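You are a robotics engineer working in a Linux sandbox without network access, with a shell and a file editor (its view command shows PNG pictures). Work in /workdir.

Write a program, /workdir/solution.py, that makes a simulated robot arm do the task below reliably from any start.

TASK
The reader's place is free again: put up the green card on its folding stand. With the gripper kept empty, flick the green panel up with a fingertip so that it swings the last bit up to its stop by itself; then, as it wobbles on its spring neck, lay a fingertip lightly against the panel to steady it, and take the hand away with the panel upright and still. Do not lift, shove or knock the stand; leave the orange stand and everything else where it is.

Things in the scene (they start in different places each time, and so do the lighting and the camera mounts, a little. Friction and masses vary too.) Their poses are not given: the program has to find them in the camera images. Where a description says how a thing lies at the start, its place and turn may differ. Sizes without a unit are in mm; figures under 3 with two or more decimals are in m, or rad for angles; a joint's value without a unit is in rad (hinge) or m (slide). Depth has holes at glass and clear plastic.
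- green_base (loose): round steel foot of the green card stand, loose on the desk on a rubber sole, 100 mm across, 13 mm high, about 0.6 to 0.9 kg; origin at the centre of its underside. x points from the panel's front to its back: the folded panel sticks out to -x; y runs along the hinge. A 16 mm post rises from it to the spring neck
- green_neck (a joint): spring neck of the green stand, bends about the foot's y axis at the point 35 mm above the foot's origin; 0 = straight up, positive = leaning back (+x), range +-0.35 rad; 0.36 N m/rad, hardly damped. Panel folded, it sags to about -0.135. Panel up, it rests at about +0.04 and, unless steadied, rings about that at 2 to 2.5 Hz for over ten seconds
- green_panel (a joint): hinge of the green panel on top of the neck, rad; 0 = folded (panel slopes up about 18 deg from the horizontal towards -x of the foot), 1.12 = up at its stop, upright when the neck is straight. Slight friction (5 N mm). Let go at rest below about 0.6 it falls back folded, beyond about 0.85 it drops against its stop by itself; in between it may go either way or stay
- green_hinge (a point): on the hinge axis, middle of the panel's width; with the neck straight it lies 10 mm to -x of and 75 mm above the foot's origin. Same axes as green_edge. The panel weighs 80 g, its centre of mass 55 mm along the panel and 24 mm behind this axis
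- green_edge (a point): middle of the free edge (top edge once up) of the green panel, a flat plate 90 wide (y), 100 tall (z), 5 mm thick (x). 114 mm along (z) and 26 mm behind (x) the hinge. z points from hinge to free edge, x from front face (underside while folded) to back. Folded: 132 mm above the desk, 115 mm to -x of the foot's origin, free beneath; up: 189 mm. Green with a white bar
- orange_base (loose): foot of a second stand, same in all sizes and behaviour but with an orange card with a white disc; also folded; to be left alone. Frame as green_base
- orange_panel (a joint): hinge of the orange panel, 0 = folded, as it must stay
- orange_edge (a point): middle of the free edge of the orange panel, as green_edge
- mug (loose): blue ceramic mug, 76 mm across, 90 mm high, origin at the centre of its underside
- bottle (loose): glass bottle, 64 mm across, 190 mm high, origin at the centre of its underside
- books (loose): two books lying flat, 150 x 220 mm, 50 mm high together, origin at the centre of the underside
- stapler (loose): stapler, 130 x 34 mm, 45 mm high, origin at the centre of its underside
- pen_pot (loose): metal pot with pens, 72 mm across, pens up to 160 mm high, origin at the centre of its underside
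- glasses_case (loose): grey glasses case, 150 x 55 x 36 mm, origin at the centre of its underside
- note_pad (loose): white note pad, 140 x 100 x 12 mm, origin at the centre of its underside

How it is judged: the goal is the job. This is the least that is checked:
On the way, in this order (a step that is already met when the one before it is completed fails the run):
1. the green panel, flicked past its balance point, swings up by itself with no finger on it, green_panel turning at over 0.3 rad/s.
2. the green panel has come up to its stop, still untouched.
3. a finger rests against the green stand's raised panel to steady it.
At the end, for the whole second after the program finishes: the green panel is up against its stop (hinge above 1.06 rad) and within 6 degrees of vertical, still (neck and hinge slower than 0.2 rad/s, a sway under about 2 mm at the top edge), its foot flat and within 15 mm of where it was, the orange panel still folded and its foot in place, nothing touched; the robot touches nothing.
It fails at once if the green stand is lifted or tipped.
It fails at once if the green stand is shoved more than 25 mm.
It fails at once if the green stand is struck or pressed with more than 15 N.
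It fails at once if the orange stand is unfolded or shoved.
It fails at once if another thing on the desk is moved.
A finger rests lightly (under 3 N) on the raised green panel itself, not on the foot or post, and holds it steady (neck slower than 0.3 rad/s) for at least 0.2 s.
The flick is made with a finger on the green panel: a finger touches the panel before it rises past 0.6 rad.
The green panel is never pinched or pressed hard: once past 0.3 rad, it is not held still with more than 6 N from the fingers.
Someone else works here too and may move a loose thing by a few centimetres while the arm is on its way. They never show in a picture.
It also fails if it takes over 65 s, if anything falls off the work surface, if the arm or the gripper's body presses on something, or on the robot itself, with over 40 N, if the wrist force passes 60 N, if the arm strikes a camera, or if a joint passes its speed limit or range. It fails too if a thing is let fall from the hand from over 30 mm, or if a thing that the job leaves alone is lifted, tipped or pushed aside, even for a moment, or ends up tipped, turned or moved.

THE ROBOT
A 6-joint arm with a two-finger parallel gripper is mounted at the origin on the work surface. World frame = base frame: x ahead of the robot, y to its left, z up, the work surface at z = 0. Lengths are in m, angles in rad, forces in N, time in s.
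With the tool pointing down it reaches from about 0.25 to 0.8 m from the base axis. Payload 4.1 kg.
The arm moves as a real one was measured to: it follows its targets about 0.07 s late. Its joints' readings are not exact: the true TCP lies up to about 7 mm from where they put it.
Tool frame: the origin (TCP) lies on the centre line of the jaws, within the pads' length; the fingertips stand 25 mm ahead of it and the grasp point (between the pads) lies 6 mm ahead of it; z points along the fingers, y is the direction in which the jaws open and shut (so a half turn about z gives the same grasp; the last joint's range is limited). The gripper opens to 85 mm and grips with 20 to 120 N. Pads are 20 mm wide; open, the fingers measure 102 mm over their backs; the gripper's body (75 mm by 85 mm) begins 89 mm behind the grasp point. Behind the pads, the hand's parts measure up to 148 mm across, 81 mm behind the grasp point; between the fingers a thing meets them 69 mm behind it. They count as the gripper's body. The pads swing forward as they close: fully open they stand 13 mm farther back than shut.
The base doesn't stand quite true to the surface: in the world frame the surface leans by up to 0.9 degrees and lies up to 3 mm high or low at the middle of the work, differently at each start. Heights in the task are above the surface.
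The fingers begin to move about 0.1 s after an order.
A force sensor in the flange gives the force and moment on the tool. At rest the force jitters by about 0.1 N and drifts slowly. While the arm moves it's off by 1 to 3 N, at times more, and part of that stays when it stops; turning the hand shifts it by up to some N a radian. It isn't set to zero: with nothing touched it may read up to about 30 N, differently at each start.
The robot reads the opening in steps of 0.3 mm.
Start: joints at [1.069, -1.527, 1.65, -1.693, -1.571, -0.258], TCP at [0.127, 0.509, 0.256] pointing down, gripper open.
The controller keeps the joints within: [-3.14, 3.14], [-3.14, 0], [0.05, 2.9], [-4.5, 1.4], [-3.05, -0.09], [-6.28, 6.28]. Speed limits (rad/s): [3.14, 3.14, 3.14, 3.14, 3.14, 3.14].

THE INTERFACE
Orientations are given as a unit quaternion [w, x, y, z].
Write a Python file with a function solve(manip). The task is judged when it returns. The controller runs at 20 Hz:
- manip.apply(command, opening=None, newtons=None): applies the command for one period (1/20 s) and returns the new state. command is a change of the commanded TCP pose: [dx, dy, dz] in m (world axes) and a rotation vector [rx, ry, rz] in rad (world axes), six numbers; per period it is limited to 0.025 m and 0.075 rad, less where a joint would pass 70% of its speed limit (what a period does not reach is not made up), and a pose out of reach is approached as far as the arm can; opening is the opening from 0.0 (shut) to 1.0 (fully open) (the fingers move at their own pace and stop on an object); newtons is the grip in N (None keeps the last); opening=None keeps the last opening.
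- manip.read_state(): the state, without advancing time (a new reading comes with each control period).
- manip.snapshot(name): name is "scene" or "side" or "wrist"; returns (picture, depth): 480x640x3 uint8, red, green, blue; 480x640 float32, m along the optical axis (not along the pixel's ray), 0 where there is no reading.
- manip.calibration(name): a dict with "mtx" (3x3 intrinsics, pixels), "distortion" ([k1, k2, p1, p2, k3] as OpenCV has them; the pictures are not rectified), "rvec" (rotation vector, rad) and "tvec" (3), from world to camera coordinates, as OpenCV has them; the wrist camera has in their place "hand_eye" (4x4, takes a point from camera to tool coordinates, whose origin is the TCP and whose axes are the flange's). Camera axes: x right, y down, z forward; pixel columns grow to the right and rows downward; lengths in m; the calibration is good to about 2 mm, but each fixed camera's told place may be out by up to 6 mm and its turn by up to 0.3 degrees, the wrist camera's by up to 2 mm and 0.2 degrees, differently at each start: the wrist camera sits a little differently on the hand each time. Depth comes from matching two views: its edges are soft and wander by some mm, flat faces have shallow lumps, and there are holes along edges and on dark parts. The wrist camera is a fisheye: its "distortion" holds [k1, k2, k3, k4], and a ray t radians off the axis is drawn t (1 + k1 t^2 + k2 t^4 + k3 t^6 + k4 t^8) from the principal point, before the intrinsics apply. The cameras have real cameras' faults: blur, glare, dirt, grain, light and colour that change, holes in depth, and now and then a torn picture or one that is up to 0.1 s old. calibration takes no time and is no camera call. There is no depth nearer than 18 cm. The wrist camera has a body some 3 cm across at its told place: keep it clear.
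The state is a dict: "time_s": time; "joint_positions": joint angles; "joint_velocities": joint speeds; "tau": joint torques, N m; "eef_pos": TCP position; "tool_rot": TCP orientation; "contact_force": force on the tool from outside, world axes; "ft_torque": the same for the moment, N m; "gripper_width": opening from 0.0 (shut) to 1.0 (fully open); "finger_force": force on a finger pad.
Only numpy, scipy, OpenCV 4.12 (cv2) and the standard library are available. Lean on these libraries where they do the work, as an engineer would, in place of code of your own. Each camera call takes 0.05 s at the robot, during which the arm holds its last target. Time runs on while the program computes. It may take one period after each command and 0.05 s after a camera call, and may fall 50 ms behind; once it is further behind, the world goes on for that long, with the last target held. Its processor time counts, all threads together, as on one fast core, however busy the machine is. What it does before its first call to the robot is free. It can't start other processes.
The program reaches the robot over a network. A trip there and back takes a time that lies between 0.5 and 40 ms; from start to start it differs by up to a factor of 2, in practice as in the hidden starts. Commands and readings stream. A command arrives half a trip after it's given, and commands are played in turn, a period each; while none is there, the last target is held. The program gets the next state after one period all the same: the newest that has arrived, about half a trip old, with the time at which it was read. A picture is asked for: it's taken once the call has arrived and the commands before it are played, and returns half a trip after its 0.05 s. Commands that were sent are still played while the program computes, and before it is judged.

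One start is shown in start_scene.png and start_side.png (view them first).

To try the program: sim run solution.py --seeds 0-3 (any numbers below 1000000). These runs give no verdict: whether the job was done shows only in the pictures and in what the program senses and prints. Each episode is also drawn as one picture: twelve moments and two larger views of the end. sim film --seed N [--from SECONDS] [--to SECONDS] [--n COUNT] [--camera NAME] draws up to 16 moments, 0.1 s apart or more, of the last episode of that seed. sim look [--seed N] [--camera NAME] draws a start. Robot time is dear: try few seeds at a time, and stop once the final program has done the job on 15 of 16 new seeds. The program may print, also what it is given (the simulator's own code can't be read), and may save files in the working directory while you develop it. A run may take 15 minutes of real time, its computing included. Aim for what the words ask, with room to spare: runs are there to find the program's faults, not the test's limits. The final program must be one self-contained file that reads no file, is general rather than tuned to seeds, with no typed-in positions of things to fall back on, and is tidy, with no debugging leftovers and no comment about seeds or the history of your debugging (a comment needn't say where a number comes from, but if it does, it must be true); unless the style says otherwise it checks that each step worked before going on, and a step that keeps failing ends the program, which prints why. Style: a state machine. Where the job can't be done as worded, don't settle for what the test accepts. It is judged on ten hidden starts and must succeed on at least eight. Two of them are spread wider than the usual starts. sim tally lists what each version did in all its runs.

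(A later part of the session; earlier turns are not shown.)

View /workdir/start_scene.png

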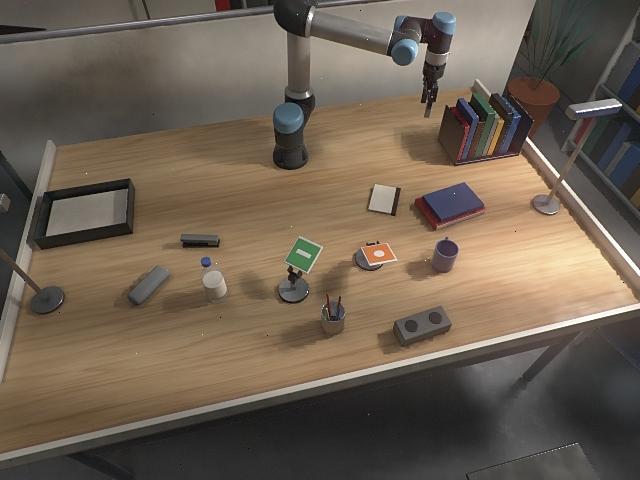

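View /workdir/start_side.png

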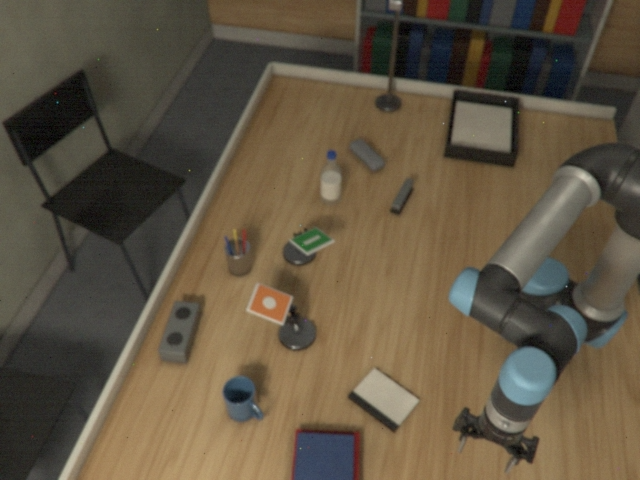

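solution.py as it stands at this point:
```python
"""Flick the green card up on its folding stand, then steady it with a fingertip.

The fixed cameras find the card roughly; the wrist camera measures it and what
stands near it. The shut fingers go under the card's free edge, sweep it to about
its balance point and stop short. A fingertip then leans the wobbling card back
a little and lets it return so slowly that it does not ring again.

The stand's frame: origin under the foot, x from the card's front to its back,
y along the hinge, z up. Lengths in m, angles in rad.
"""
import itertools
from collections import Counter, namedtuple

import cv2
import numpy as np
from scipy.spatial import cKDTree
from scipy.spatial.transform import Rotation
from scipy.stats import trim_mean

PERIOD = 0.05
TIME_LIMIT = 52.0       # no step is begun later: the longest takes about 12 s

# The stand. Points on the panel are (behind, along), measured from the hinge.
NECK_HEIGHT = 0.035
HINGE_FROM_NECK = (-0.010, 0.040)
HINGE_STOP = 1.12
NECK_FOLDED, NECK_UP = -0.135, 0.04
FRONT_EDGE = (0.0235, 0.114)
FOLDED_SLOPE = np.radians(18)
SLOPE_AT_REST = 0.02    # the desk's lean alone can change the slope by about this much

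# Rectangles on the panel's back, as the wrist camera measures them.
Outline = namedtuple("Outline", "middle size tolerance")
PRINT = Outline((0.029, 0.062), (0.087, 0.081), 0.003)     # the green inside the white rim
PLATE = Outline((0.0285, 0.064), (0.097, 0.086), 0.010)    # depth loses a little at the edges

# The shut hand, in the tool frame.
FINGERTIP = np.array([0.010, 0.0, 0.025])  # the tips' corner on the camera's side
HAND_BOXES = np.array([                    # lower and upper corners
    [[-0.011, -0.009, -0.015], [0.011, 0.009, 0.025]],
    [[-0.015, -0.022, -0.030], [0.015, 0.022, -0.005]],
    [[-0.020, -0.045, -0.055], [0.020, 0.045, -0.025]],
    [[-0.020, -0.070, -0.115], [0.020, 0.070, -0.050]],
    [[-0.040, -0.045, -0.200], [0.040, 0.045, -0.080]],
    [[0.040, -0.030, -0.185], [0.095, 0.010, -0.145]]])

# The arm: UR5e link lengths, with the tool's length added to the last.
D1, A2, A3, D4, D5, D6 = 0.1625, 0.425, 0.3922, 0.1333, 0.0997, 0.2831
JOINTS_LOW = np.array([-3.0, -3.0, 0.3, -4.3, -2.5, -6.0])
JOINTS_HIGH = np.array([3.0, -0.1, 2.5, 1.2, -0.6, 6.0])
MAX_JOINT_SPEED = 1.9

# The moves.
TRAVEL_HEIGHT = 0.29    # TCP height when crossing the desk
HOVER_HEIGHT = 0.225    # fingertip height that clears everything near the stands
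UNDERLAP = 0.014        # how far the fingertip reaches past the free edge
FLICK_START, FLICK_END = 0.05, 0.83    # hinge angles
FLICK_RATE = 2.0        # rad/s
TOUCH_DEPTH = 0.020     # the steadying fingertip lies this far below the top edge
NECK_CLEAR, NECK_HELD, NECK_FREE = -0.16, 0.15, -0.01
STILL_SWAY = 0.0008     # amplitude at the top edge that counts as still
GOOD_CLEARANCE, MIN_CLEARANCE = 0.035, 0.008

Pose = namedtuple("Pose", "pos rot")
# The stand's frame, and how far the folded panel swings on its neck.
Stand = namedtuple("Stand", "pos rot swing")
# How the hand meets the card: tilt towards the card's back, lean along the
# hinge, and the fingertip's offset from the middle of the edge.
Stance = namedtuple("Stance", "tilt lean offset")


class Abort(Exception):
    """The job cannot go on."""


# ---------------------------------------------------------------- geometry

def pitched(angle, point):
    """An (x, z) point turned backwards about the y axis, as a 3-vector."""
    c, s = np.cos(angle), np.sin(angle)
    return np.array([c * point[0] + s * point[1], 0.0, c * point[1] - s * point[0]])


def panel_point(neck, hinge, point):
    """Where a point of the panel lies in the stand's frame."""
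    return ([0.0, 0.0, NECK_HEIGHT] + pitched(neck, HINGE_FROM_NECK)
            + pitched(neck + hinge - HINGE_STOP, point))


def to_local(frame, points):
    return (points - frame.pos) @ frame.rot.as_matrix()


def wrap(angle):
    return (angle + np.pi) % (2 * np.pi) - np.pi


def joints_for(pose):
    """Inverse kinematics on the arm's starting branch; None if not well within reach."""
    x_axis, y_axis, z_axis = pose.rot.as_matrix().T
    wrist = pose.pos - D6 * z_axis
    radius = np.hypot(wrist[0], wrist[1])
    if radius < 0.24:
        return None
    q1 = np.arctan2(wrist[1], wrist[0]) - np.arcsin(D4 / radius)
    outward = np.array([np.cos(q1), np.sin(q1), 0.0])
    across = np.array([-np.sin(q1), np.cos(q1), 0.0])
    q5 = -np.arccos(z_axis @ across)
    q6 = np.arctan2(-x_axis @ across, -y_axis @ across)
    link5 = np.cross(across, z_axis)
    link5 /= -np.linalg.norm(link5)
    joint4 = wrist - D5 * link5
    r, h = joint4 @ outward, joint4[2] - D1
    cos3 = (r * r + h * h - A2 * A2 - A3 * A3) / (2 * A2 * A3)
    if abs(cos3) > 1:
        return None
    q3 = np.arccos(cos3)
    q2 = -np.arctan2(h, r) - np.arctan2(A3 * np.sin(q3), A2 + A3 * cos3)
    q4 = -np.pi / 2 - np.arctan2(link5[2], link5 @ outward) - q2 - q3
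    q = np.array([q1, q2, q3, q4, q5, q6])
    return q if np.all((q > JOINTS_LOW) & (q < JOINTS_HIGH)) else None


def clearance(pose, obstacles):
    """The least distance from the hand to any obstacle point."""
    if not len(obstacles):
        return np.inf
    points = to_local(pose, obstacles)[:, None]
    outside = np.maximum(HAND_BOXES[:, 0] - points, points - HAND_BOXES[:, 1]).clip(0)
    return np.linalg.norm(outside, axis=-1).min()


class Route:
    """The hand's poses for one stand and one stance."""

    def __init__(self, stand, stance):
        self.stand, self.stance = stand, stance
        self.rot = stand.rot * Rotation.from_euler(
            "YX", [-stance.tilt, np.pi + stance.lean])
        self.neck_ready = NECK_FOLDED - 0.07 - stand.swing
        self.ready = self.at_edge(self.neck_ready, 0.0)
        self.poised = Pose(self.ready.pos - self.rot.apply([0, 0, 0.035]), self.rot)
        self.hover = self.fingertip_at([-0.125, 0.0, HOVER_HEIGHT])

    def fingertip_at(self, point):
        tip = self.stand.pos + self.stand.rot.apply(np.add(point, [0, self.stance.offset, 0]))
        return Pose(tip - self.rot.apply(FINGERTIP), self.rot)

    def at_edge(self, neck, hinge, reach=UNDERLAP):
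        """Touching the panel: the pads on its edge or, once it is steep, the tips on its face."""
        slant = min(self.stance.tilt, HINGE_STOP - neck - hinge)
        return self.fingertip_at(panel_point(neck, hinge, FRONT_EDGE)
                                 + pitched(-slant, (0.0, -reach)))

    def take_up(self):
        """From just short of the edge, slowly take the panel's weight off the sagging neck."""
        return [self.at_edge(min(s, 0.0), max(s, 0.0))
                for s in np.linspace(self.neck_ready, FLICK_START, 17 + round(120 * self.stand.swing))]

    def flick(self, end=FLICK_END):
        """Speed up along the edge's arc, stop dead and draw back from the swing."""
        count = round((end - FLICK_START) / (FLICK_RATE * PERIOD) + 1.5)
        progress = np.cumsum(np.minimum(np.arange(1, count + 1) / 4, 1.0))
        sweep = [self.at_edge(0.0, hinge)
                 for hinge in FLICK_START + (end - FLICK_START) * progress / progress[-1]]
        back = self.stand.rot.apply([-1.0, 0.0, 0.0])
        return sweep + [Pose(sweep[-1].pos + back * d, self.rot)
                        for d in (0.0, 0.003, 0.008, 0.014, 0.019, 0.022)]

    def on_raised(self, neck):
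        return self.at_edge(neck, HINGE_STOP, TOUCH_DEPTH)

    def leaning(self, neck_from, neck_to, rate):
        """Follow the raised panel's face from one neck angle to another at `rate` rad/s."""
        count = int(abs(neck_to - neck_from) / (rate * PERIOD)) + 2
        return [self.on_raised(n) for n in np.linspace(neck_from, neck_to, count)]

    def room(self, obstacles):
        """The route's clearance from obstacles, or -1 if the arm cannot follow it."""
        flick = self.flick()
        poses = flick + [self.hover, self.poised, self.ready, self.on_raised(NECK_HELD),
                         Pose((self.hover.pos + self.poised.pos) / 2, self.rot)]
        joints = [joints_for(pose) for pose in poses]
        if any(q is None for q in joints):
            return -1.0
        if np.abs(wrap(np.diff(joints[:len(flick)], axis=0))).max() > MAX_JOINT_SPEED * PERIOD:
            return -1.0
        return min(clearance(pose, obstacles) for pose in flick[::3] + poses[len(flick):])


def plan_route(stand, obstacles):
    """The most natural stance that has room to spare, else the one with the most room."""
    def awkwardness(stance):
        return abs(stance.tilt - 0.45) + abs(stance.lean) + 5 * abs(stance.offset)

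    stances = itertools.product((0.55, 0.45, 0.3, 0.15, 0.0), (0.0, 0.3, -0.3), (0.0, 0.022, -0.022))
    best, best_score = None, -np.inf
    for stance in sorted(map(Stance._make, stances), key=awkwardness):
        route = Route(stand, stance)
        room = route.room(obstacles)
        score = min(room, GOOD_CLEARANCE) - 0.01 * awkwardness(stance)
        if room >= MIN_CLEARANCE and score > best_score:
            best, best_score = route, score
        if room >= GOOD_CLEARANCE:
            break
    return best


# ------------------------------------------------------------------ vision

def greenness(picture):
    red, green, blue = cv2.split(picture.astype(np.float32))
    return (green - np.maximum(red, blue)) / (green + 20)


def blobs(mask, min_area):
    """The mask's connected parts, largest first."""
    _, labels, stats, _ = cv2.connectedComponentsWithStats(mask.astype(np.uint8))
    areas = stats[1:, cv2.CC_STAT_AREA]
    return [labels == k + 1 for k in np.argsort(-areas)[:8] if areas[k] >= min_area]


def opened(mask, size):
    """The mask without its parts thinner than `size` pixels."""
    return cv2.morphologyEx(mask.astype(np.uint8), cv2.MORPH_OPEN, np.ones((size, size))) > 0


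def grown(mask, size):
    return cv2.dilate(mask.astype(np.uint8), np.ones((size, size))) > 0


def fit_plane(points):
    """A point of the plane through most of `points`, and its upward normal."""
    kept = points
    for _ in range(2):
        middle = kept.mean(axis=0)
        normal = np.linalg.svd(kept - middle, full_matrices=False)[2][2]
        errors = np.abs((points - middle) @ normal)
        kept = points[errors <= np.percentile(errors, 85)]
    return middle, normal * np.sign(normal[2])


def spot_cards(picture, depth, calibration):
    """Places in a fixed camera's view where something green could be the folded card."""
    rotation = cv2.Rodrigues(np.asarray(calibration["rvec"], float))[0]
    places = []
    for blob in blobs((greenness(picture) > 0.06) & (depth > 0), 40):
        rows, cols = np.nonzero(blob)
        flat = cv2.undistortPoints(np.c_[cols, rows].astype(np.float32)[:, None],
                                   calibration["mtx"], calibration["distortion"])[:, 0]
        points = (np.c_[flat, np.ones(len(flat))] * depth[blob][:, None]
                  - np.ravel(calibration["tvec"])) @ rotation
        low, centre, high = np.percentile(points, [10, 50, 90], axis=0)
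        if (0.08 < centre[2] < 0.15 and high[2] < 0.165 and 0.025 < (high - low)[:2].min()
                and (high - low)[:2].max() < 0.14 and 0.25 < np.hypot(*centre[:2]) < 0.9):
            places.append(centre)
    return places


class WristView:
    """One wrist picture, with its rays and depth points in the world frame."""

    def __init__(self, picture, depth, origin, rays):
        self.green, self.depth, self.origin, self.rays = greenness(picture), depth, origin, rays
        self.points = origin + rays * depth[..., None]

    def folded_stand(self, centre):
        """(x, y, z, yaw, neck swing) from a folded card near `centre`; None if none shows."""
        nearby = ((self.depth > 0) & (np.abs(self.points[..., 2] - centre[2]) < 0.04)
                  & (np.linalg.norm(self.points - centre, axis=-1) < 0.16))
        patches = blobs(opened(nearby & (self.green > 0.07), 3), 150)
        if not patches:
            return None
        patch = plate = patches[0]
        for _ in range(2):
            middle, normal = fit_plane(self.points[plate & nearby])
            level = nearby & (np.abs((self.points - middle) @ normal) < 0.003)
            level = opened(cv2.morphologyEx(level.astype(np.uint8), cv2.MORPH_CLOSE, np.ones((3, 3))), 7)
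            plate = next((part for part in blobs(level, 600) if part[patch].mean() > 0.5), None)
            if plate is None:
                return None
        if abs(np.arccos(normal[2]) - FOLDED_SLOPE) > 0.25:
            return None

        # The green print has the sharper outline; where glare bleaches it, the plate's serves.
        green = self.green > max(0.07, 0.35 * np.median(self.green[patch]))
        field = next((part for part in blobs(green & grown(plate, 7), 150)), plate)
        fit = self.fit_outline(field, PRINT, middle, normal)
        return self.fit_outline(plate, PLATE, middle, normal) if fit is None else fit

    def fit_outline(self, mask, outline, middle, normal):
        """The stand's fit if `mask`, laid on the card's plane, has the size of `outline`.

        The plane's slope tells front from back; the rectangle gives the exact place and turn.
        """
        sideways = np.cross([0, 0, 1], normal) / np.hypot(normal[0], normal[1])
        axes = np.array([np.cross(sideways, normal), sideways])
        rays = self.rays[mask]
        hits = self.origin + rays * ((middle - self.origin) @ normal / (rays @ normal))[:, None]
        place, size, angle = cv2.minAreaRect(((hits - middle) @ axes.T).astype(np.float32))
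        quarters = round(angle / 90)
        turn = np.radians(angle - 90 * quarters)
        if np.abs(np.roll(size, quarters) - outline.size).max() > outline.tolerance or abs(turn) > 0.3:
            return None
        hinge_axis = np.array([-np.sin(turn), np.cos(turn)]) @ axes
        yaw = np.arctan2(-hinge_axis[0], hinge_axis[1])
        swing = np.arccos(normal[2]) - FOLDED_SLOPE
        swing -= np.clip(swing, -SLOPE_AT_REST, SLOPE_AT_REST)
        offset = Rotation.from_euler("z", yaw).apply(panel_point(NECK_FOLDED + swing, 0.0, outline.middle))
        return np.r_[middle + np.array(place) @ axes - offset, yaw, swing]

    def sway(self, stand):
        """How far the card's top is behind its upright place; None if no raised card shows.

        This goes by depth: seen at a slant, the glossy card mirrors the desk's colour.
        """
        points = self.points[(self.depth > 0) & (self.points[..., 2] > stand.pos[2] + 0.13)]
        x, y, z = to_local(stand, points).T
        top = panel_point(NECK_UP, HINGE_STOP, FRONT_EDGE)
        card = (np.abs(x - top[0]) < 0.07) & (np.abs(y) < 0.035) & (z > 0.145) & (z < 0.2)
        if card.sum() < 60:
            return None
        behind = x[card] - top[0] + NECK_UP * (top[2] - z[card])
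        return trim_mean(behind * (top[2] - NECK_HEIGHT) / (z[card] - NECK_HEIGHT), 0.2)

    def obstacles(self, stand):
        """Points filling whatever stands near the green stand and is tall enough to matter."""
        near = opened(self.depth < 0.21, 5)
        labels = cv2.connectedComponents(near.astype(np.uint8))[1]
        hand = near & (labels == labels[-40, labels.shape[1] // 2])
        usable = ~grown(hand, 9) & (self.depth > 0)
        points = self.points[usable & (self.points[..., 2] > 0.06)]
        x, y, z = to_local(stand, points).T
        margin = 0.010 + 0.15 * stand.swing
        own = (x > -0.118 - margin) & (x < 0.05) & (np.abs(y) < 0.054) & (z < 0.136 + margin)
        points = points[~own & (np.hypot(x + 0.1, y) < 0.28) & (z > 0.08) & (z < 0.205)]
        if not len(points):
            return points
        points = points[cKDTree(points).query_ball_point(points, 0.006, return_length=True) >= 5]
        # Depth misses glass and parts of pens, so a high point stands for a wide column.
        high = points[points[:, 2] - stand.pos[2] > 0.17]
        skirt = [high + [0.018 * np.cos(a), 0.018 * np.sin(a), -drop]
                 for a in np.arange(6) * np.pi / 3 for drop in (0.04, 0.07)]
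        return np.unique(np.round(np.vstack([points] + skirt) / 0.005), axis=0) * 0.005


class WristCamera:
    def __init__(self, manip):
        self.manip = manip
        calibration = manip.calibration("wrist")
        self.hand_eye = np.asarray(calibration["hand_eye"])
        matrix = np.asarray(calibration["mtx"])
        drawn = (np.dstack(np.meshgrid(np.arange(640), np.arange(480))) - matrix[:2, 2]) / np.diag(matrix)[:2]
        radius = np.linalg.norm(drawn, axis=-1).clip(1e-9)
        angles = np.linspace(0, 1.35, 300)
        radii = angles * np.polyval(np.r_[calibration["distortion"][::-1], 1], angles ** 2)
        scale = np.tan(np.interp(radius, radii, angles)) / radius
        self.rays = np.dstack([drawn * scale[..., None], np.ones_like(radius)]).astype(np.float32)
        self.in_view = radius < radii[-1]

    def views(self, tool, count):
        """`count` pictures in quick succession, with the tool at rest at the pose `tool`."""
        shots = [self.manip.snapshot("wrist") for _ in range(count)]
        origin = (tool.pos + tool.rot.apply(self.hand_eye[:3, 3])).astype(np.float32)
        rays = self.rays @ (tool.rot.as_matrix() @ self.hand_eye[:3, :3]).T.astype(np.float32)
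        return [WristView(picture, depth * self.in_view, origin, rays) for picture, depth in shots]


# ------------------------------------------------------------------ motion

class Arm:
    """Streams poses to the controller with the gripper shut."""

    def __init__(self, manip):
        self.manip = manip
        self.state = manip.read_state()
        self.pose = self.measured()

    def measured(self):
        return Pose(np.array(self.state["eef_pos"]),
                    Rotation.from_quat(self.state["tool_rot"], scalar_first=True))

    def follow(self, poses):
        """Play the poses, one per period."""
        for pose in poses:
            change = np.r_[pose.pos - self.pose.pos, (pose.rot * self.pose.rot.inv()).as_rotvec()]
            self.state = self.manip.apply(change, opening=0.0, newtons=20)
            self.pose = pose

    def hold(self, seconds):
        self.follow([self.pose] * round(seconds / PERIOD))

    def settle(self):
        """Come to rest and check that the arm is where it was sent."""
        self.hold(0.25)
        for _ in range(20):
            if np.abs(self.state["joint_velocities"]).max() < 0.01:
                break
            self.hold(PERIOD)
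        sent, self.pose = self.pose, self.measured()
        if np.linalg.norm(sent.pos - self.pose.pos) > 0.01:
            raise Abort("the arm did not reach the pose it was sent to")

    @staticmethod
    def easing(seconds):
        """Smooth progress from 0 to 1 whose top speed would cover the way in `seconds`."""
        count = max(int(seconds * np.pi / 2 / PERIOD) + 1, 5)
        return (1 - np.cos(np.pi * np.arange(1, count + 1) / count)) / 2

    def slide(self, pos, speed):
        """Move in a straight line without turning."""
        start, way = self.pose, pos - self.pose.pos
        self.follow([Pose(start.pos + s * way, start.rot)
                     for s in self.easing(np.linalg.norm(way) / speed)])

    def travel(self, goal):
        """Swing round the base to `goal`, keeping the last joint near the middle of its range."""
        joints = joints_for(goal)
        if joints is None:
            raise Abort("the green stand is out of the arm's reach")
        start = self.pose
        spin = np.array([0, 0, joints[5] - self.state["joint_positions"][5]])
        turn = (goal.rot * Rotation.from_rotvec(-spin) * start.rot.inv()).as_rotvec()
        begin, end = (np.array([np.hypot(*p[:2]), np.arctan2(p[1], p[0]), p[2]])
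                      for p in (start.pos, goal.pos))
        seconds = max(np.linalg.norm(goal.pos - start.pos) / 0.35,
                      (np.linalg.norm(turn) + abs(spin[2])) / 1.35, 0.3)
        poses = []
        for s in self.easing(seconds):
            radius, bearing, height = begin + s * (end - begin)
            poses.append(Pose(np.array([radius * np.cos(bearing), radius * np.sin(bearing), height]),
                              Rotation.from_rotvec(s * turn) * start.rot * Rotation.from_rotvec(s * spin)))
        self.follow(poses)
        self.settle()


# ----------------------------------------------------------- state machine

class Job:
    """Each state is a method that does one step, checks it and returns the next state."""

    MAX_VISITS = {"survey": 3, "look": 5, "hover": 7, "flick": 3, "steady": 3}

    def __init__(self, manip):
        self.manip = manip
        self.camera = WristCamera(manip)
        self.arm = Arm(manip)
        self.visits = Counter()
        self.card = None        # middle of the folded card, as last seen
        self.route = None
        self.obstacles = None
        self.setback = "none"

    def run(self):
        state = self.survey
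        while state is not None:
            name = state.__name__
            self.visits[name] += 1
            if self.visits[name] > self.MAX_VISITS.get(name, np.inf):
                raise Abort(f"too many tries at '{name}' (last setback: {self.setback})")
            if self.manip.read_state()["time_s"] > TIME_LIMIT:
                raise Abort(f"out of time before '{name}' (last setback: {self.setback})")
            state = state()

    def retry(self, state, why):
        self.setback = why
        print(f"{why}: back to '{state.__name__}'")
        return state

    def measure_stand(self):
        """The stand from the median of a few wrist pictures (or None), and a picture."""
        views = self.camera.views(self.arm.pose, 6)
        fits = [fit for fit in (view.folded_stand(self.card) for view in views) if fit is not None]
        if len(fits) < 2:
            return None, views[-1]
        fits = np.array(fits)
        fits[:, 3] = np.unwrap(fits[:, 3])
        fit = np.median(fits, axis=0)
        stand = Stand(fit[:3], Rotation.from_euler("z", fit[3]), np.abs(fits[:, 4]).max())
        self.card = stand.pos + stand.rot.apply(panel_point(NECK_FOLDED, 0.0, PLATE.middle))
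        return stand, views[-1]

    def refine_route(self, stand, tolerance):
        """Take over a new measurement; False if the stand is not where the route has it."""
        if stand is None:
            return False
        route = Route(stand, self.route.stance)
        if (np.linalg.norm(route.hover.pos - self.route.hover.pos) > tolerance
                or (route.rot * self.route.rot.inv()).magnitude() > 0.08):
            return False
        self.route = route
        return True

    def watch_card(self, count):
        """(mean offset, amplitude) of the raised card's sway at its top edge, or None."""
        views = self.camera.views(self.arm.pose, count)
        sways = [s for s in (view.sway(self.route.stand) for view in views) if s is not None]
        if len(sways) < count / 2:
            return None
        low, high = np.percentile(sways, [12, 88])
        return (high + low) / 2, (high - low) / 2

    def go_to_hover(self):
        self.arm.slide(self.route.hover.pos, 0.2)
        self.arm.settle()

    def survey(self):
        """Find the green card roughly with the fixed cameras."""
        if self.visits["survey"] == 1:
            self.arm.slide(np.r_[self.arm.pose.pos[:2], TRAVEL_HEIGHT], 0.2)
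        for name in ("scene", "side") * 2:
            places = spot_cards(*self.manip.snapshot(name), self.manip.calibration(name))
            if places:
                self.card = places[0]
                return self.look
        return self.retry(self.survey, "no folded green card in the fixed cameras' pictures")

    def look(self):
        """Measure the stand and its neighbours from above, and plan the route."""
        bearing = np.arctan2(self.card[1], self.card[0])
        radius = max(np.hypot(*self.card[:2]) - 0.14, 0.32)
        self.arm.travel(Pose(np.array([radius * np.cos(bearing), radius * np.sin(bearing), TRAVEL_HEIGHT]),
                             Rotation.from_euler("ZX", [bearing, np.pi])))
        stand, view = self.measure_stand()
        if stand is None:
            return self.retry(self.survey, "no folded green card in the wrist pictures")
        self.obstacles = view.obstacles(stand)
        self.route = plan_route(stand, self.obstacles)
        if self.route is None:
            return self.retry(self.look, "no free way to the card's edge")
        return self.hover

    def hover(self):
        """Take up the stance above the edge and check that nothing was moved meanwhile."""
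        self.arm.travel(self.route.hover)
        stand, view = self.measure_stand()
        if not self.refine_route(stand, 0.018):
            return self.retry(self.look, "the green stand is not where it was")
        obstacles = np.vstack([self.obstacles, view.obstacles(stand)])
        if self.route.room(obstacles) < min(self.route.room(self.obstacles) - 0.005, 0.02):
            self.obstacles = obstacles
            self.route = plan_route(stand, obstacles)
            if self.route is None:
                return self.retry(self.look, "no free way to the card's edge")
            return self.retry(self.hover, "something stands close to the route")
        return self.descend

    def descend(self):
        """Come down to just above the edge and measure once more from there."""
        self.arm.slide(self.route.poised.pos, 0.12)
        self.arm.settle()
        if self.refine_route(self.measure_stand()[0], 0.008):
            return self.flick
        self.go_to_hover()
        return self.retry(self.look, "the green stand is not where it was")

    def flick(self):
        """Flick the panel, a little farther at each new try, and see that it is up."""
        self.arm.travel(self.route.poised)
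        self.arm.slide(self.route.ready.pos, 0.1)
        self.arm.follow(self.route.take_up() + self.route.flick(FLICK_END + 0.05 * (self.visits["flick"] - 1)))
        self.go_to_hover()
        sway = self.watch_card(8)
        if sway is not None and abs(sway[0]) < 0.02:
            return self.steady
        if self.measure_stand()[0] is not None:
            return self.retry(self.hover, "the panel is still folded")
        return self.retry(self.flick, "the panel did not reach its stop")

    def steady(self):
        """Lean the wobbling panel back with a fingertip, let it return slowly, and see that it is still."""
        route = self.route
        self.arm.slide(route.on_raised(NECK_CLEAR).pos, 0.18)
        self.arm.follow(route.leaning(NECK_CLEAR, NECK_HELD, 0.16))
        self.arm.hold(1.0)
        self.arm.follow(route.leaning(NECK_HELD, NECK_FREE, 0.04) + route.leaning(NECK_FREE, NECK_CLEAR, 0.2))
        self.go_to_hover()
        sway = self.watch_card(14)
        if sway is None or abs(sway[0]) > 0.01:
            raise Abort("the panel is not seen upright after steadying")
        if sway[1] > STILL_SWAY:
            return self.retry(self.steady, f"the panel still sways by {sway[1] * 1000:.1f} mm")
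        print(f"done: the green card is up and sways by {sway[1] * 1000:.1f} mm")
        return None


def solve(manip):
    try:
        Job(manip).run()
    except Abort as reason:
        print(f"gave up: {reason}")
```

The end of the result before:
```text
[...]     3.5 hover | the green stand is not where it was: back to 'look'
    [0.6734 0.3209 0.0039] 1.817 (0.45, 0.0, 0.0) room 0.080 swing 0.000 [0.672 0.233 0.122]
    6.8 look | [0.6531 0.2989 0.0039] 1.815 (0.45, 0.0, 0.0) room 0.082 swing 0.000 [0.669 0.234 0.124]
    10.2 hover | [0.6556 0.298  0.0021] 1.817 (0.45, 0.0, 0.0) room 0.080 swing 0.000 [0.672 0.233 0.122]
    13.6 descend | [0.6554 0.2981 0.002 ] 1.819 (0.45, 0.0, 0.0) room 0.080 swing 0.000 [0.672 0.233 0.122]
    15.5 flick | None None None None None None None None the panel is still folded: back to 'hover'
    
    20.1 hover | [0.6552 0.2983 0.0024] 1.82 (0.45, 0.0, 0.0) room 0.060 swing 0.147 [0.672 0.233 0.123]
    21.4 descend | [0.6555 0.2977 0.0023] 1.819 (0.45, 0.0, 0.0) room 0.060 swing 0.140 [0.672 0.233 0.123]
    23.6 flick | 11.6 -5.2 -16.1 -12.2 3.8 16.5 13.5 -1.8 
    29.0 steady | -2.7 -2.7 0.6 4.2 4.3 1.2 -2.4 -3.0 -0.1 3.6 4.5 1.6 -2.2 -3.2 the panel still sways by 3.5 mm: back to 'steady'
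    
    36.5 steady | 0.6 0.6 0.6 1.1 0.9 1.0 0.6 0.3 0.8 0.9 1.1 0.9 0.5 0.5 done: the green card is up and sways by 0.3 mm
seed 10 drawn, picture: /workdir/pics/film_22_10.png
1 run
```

```bash
cd /workdir; python3 - <<'E'
s=open('solution.py').read()
def r(a,b):
    global s
    assert a in s,a
    s=s.replace(a,b)
r("TIME_LIMIT = 52.0       # no step is begun later: the longest takes about 12 s","TIME_LIMIT = 51.0       # no step is begun later: the longest takes about 13 s")
r('''Rotation.from_euler("ZX", [bearing, np.pi])))
''','''Rotation.from_euler("ZX", [bearing, np.pi])))
        if self.arm.state["gripper_width"] > 0.05:
            return self.retry(self.look, "the gripper has not shut")
''')
r("NECK_CLEAR, NECK_HELD, NECK_FREE = -0.16, 0.15, -0.01\n","""NECK_CLEAR = -0.16      # steadying, as neck angles: just outside the wobble,
NECK_HELD = 0.15        # leaned back,
NECK_FREE = -0.01       # and let go
""")
r("        field = next((part for part in blobs(green & grown(plate, 7), 150)), plate)\n        fit = self.fit_outline(field, PRINT, middle, normal)\n","        fields = blobs(green & grown(plate, 7), 150)\n        fit = self.fit_outline(fields[0], PRINT, middle, normal) if fields else None\n")
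open('solution.py','w').write(s)
E
sed -n 1,75p solution.py; sim run solution.py --seeds 100-107
```

```text
"""Flick the green card up on its folding stand, then steady it with a fingertip.

The fixed cameras find the card roughly; the wrist camera measures it and what
stands near it. The shut fingers go under the card's free edge, sweep it to about
its balance point and stop short. A fingertip then leans the wobbling card back
a little and lets it return so slowly that it does not ring again.

The stand's frame: origin under the foot, x from the card's front to its back,
y along the hinge, z up. Lengths in m, angles in rad.
"""
import itertools
from collections import Counter, namedtuple

import cv2
import numpy as np
from scipy.spatial import cKDTree
from scipy.spatial.transform import Rotation
from scipy.stats import trim_mean

PERIOD = 0.05
TIME_LIMIT = 51.0       # no step is begun later: the longest takes about 13 s

# The stand. Points on the panel are (behind, along), measured from the hinge.
NECK_HEIGHT = 0.035
HINGE_FROM_NECK = (-0.010, 0.040)
HINGE_STOP = 1.12
NECK_FOLDED, NECK_UP = -0.135, 0.04
FRONT_EDGE = (0.0235, 0.114)
FOLDED_SLOPE = np.radians(18)
SLOPE_AT_REST = 0.02    # the desk's lean alone can change the slope by about this much

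# Rectangles on the panel's back, as the wrist camera measures them.
Outline = namedtuple("Outline", "middle size tolerance")
PRINT = Outline((0.029, 0.062), (0.087, 0.081), 0.003)     # the green inside the white rim
PLATE = Outline((0.0285, 0.064), (0.097, 0.086), 0.010)    # depth loses a little at the edges

# The shut hand, in the tool frame.
FINGERTIP = np.array([0.010, 0.0, 0.025])  # the tips' corner on the camera's side
HAND_BOXES = np.array([                    # lower and upper corners
    [[-0.011, -0.009, -0.015], [0.011, 0.009, 0.025]],
    [[-0.015, -0.022, -0.030], [0.015, 0.022, -0.005]],
    [[-0.020, -0.045, -0.055], [0.020, 0.045, -0.025]],
    [[-0.020, -0.070, -0.115], [0.020, 0.070, -0.050]],
    [[-0.040, -0.045, -0.200], [0.040, 0.045, -0.080]],
    [[0.040, -0.030, -0.185], [0.095, 0.010, -0.145]]])

# The arm: UR5e link lengths, with the tool's length added to the last.
D1, A2, A3, D4, D5, D6 = 0.1625, 0.425, 0.3922, 0.1333, 0.0997, 0.2831
JOINTS_LOW = np.array([-3.0, -3.0, 0.3, -4.3, -2.5, -6.0])
JOINTS_HIGH = np.array([3.0, -0.1, 2.5, 1.2, -0.6, 6.0])
MAX_JOINT_SPEED = 1.9

# The moves.
TRAVEL_HEIGHT = 0.29    # TCP height when crossing the desk
HOVER_HEIGHT = 0.225    # fingertip height that clears everything near the stands
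UNDERLAP = 0.014        # how far the fingertip reaches past the free edge
FLICK_START, FLICK_END = 0.05, 0.83    # hinge angles
FLICK_RATE = 2.0        # rad/s
TOUCH_DEPTH = 0.020     # the steadying fingertip lies this far below the top edge
NECK_CLEAR = -0.16      # steadying, as neck angles: just outside the wobble,
NECK_HELD = 0.15        # leaned back,
NECK_FREE = -0.01       # and let go
STILL_SWAY = 0.0008     # amplitude at the top edge that counts as still
GOOD_CLEARANCE, MIN_CLEARANCE = 0.035, 0.008

Pose = namedtuple("Pose", "pos rot")
# The stand's frame, and how far the folded panel swings on its neck.
Stand = namedtuple("Stand", "pos rot swing")
# How the hand meets the card: tilt towards the card's back, lean along the
# hinge, and the fingertip's offset from the middle of the edge.
Stance = namedtuple("Stance", "tilt lean offset")


class Abort(Exception):
    """The job cannot go on."""
seed 100: ran (23.7 s, 0.53 s of it while the program computed)
  peaks (forces smoothed over 0.04 s; joint_speed as a share of its limit): {'wrist_N': 2.98, 'joint_speed': 0.35}
  printed:
    done: the green card is up and sways by 0.2 mm
seed 101: ran (27.72 s, 0.47 s of it while the program computed)
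  peaks (forces smoothed over 0.04 s; joint_speed as a share of its limit): {'wrist_N': 2.94, 'joint_speed': 0.36}
  printed:
    done: the green card is up and sways by 0.2 mm
seed 102: ran (24.07 s, 0.38 s of it while the program computed)
  peaks (forces smoothed over 0.04 s; joint_speed as a share of its limit): {'wrist_N': 2.93, 'joint_speed': 0.27}
  printed:
    done: the green card is up and sways by 0.3 mm
seed 103: ran (28.46 s, 0.41 s of it while the program computed)
  peaks (forces smoothed over 0.04 s; joint_speed as a share of its limit): {'wrist_N': 2.99, 'joint_speed': 0.35}
  printed:
    done: the green card is up and sways by 0.2 mm
seed 104: ran (23.86 s, 0.5 s of it while the program computed)
  peaks (forces smoothed over 0.04 s; joint_speed as a share of its limit): {'wrist_N': 2.96, 'joint_speed': 0.24}
  printed:
    done: the green card is up and sways by 0.3 mm
seed 105: ran (23.57 s, 0.42 s of it while the program computed)
  peaks (forces smoothed over 0.04 s; joint_speed as a share of its limit): {'wrist_N': 2.97, 'joint_speed': 0.51}
  printed:
    done: the green card is up and sways by 0.2 mm
seed 106: ran (25.1 s, 0.42 s of it while the program computed)
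  peaks (forces smoothed over 0.04 s; joint_speed as a share of its limit): {'wrist_N': 2.99, 'joint_speed': 0.36}
  printed:
    done: the green card is up and sways by 0.2 mm
seed 107: ran (24.92 s, 0.51 s of it while the program computed)
  peaks (forces smoothed over 0.04 s; joint_speed as a share of its limit): {'wrist_N': 2.96, 'joint_speed': 0.29}
  printed:
    done: the green card is up and sways by 0.3 mm
seed 100 drawn, picture: /workdir/pics/film_30_100.png
seed 101 drawn, picture: /workdir/pics/film_30_101.png
seed 102 drawn, picture: /workdir/pics/film_30_102.png
seed 103 drawn, picture: /workdir/pics/film_30_103.png
seed 104 drawn, picture: /workdir/pics/film_30_104.png
seed 105 drawn, picture: /workdir/pics/film_30_105.png
seed 106 drawn, picture: /workdir/pics/film_30_106.png
seed 107 drawn, picture: /workdir/pics/film_30_107.png
8 run
```

```bash
cd /workdir; cat > mont.py <<'E'
import sys,cv2,numpy as np
o=[]
for f in sys.argv[1:]:
    I=cv2.imread(f);z=lambda a:cv2.resize(a[60:190,60:250],(342,234),interpolation=cv2.INTER_CUBIC)
    a,b=z(I[:225,:300]),z(I[450:675,900:]);w=cv2.resize(I[775:1009,180:420],(240,234));cv2.putText(a,f[-7:-4],(3,16),0,.6,(0,255,255),2)
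    o.append(np.hstack([a,b,w]))
cv2.imwrite('m.png',np.vstack([np.hstack(o[i:i+2]) for i in range(0,len(o),2)]))
E
python3 mont.py pics/film_30_10*.png
```

View /workdir/m.png

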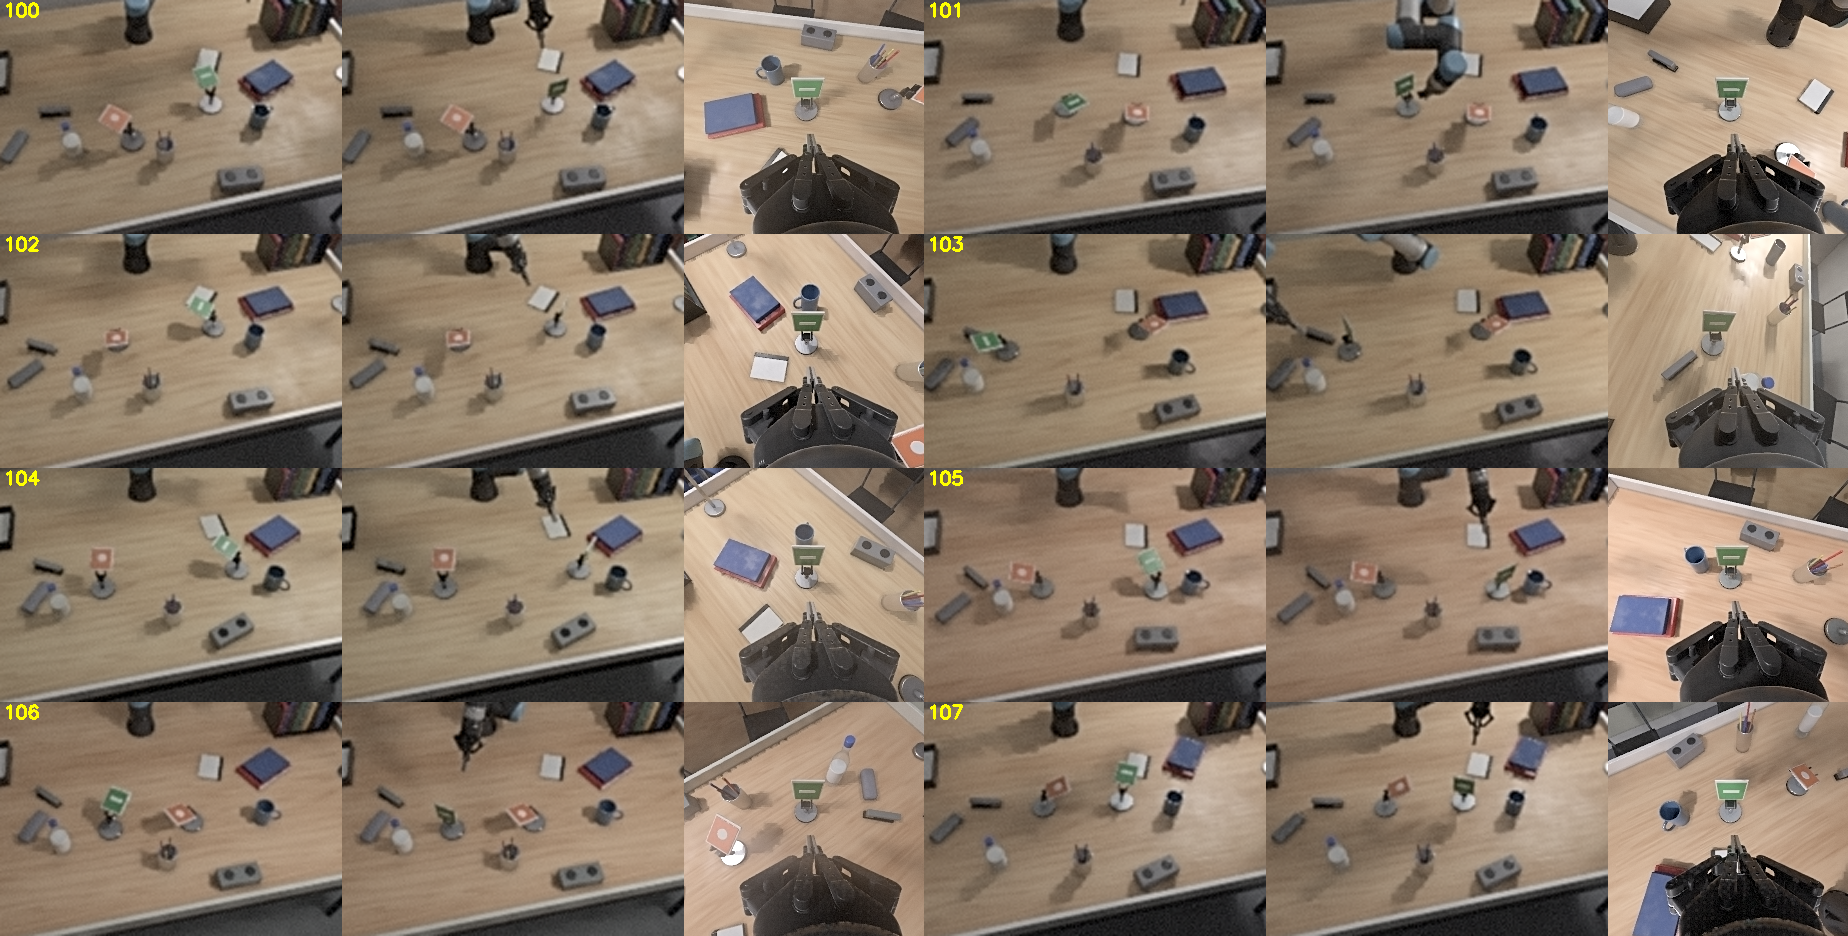

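```bash
cd /workdir; sim run solution.py --seeds 108-115 | grep -v drawn; python3 mont.py $(ls pics/film_*_10[89].png pics/film_*_11[0-5].png); python3 -c "
import cv2,numpy as np
I=cv2.imread('pics/film_30_101.png');o=[]
for r in range(3):
    o.append(np.hstack([cv2.resize(I[r*225+95:r*225+145,c*300+115:c*300+165],(300,300),interpolation=cv2.INTER_CUBIC) for c in range(4)]))
M=np.vstack(o);M[:,150::300]=(0,0,255);M[150::300]=(0,0,255);cv2.imwrite('m2.png',M)"; sim tally
```

View /workdir/m.png

View /workdir/m2.png

```text
seed 108: ran (25.02 s, 0.38 s of it while the program computed)
  peaks (forces smoothed over 0.04 s; joint_speed as a share of its limit): {'wrist_N': 2.92, 'joint_speed': 0.28}
  printed:
    done: the green card is up and sways by 0.3 mm
seed 109: ran (27.27 s, 0.38 s of it while the program computed)
  peaks (forces smoothed over 0.04 s; joint_speed as a share of its limit): {'wrist_N': 2.98, 'joint_speed': 0.34}
  printed:
    done: the green card is up and sways by 0.2 mm
seed 110: ran (28.52 s, 0.47 s of it while the program computed)
  peaks (forces smoothed over 0.04 s; joint_speed as a share of its limit): {'wrist_N': 3.22, 'joint_speed': 0.4}
  printed:
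    done: the green card is up and sways by 0.2 mm
seed 111: ran (26.27 s, 0.35 s of it while the program computed)
  peaks (forces smoothed over 0.04 s; joint_speed as a share of its limit): {'wrist_N': 3.01, 'joint_speed': 0.35}
  printed:
    done: the green card is up and sways by 0.2 mm
seed 112: ran (23.68 s, 0.42 s of it while the program computed)
  peaks (forces smoothed over 0.04 s; joint_speed as a share of its limit): {'wrist_N': 2.98, 'joint_speed': 0.37}
  printed:
    done: the green card is up and sways by 0.3 mm
seed 113: ran (24.37 s, 0.42 s of it while the program computed)
  peaks (forces smoothed over 0.04 s; joint_speed as a share of its limit): {'wrist_N': 2.95, 'joint_speed': 0.25}
  printed:
    done: the green card is up and sways by 0.2 mm
seed 114: ran (27.87 s, 0.38 s of it while the program computed)
  peaks (forces smoothed over 0.04 s; joint_speed as a share of its limit): {'wrist_N': 2.94, 'joint_speed': 0.35}
  printed:
    done: the green card is up and sways by 0.2 mm
seed 115: ran (26.27 s, 0.46 s of it while the program computed)
  peaks (forces smoothed over 0.04 s; joint_speed as a share of its limit): {'wrist_N': 2.96, 'joint_speed': 0.3}
  printed:
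    done: the green card is up and sways by 0.2 mm
8 run
version 1, grab.py: 6 runs, on seeds 0-5; peak wrist force 0 N, highest fall 0 mm, largest shift of a thing to be left alone 0 mm
version 2, grab2.py: 3 runs, on seeds 2-4; peak wrist force 1 N, highest fall 0 mm, largest shift of a thing to be left alone 0 mm
version 3, dbg.py: 2 runs, on seeds 0-1; peak wrist force 3 N, highest fall 0 mm, largest shift of a thing to be left alone 0 mm
version 4, dbg.py: 1 runs, on seeds 1; peak wrist force 3 N, highest fall 0 mm, largest shift of a thing to be left alone 0 mm
version 5, dbg.py: 1 runs, on seeds 3; peak wrist force 3 N, highest fall 0 mm, largest shift of a thing to be left alone 0 mm
version 6, dbg.py: 7 runs, on seeds 2,4-9; peak wrist force 3 N, highest fall 0 mm, largest shift of a thing to be left alone 0 mm
version 7, dbg.py: 1 runs, on seeds 10; peak wrist force 3 N, highest fall 0 mm, largest shift of a thing to be left alone 0 mm
version 8, dbg.py: 1 runs, on seeds 10; peak wrist force 3 N, highest fall 0 mm, largest shift of a thing to be left alone 0 mm
version 9, solution.py as it stands: 16 runs, on seeds 100-115; peak wrist force 3 N, highest fall 0 mm, largest shift of a thing to be left alone 0 mm
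```

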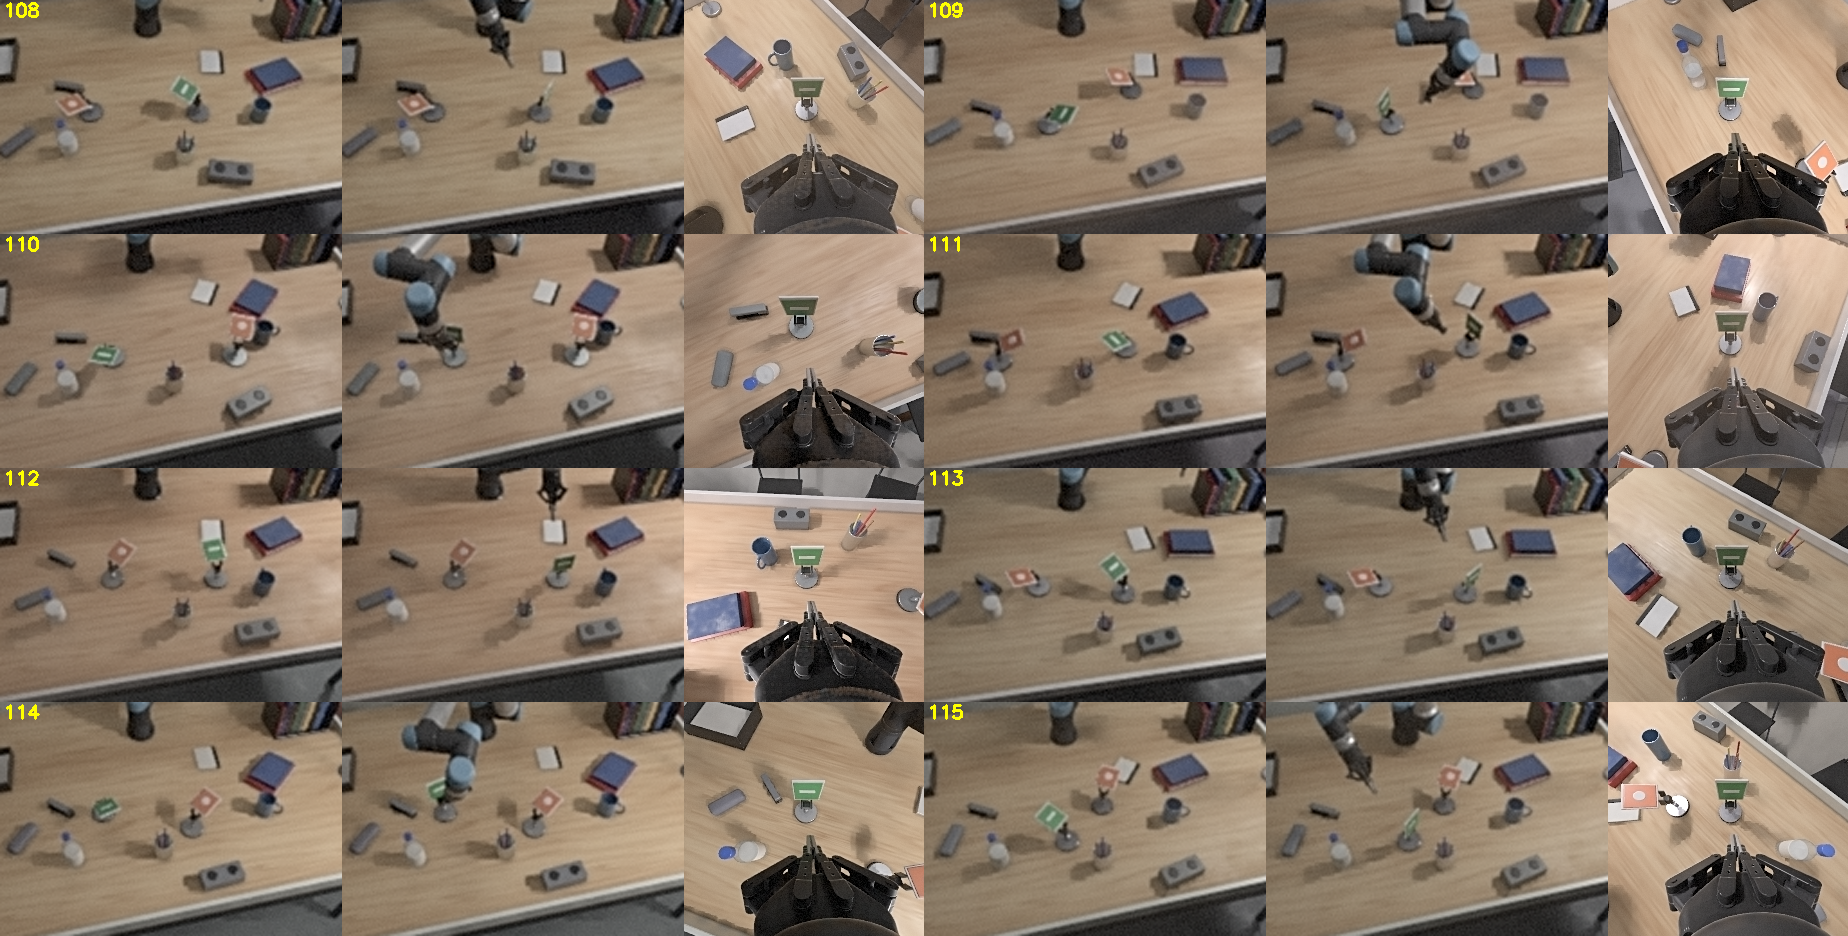

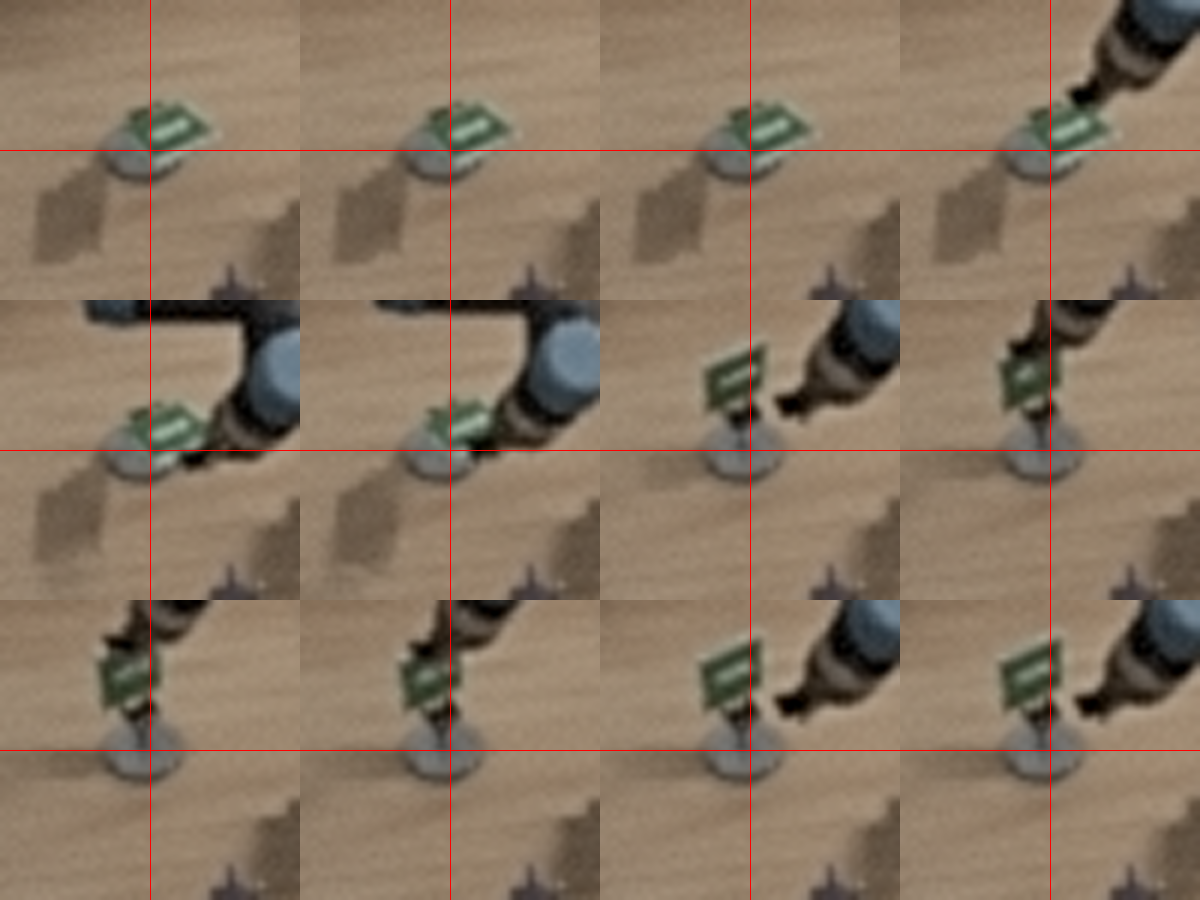

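```bash
cd /workdir; python3 -c "
import cv2,numpy as np,glob
I=cv2.imread(glob.glob('pics/film_*_112.png')[0]);o=[]
for r in range(3):
    o.append(np.hstack([cv2.resize(I[r*225+90:r*225+140,c*300+155:c*300+205],(300,300),interpolation=cv2.INTER_CUBIC) for c in range(4)]))
M=np.vstack(o);M[:,150::300]=(0,0,255);M[190::300]=(0,0,255);cv2.imwrite('m2.png',M)"; mkdir -p dev; mv an*.py cmp.py dbg.py grab*.py model.py mont.py off.py show.py v_colour.py *.txt data m.png dev/; grep -n -i "seed\|open(" solution.py; ls
```

View /workdir/m2.png

```text
dev
m2.png
pics
solution.py
start_scene.png
start_side.png
```

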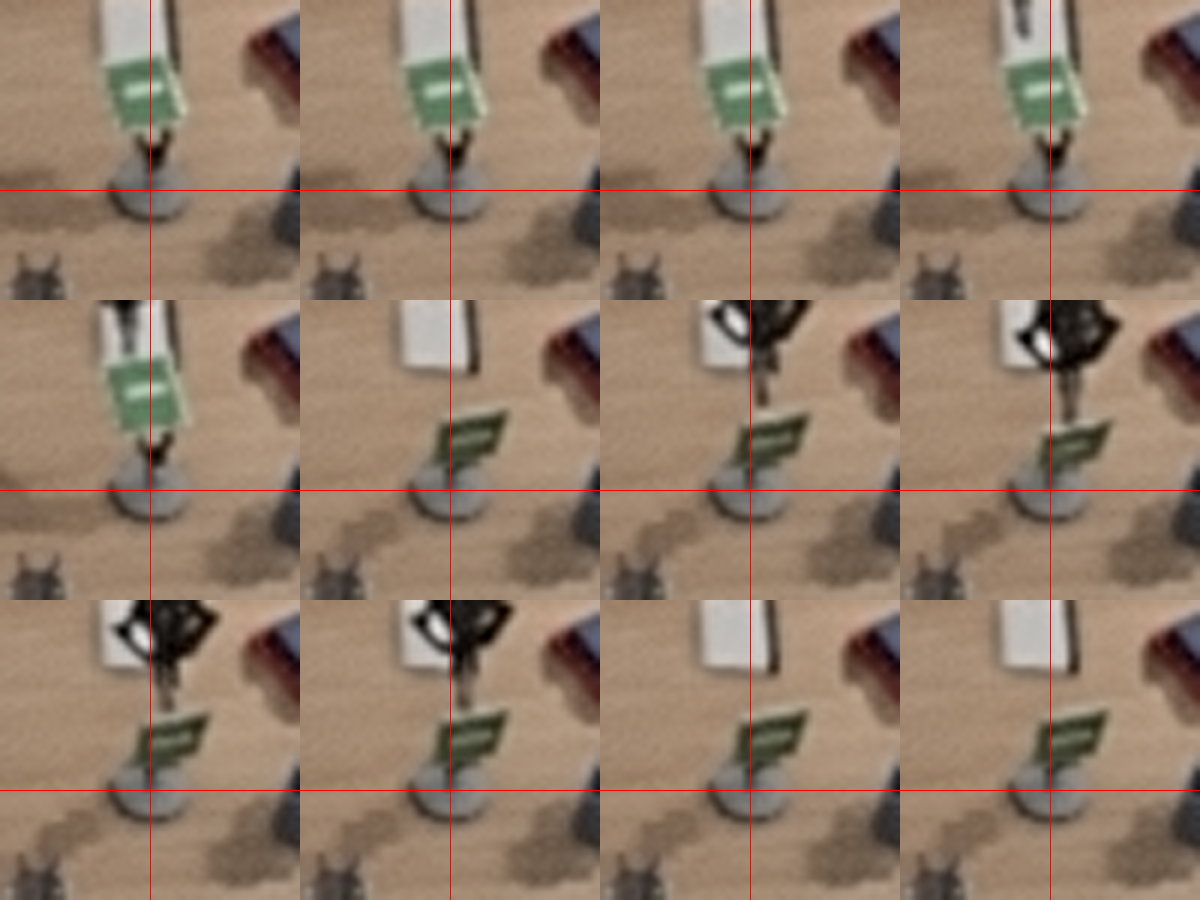

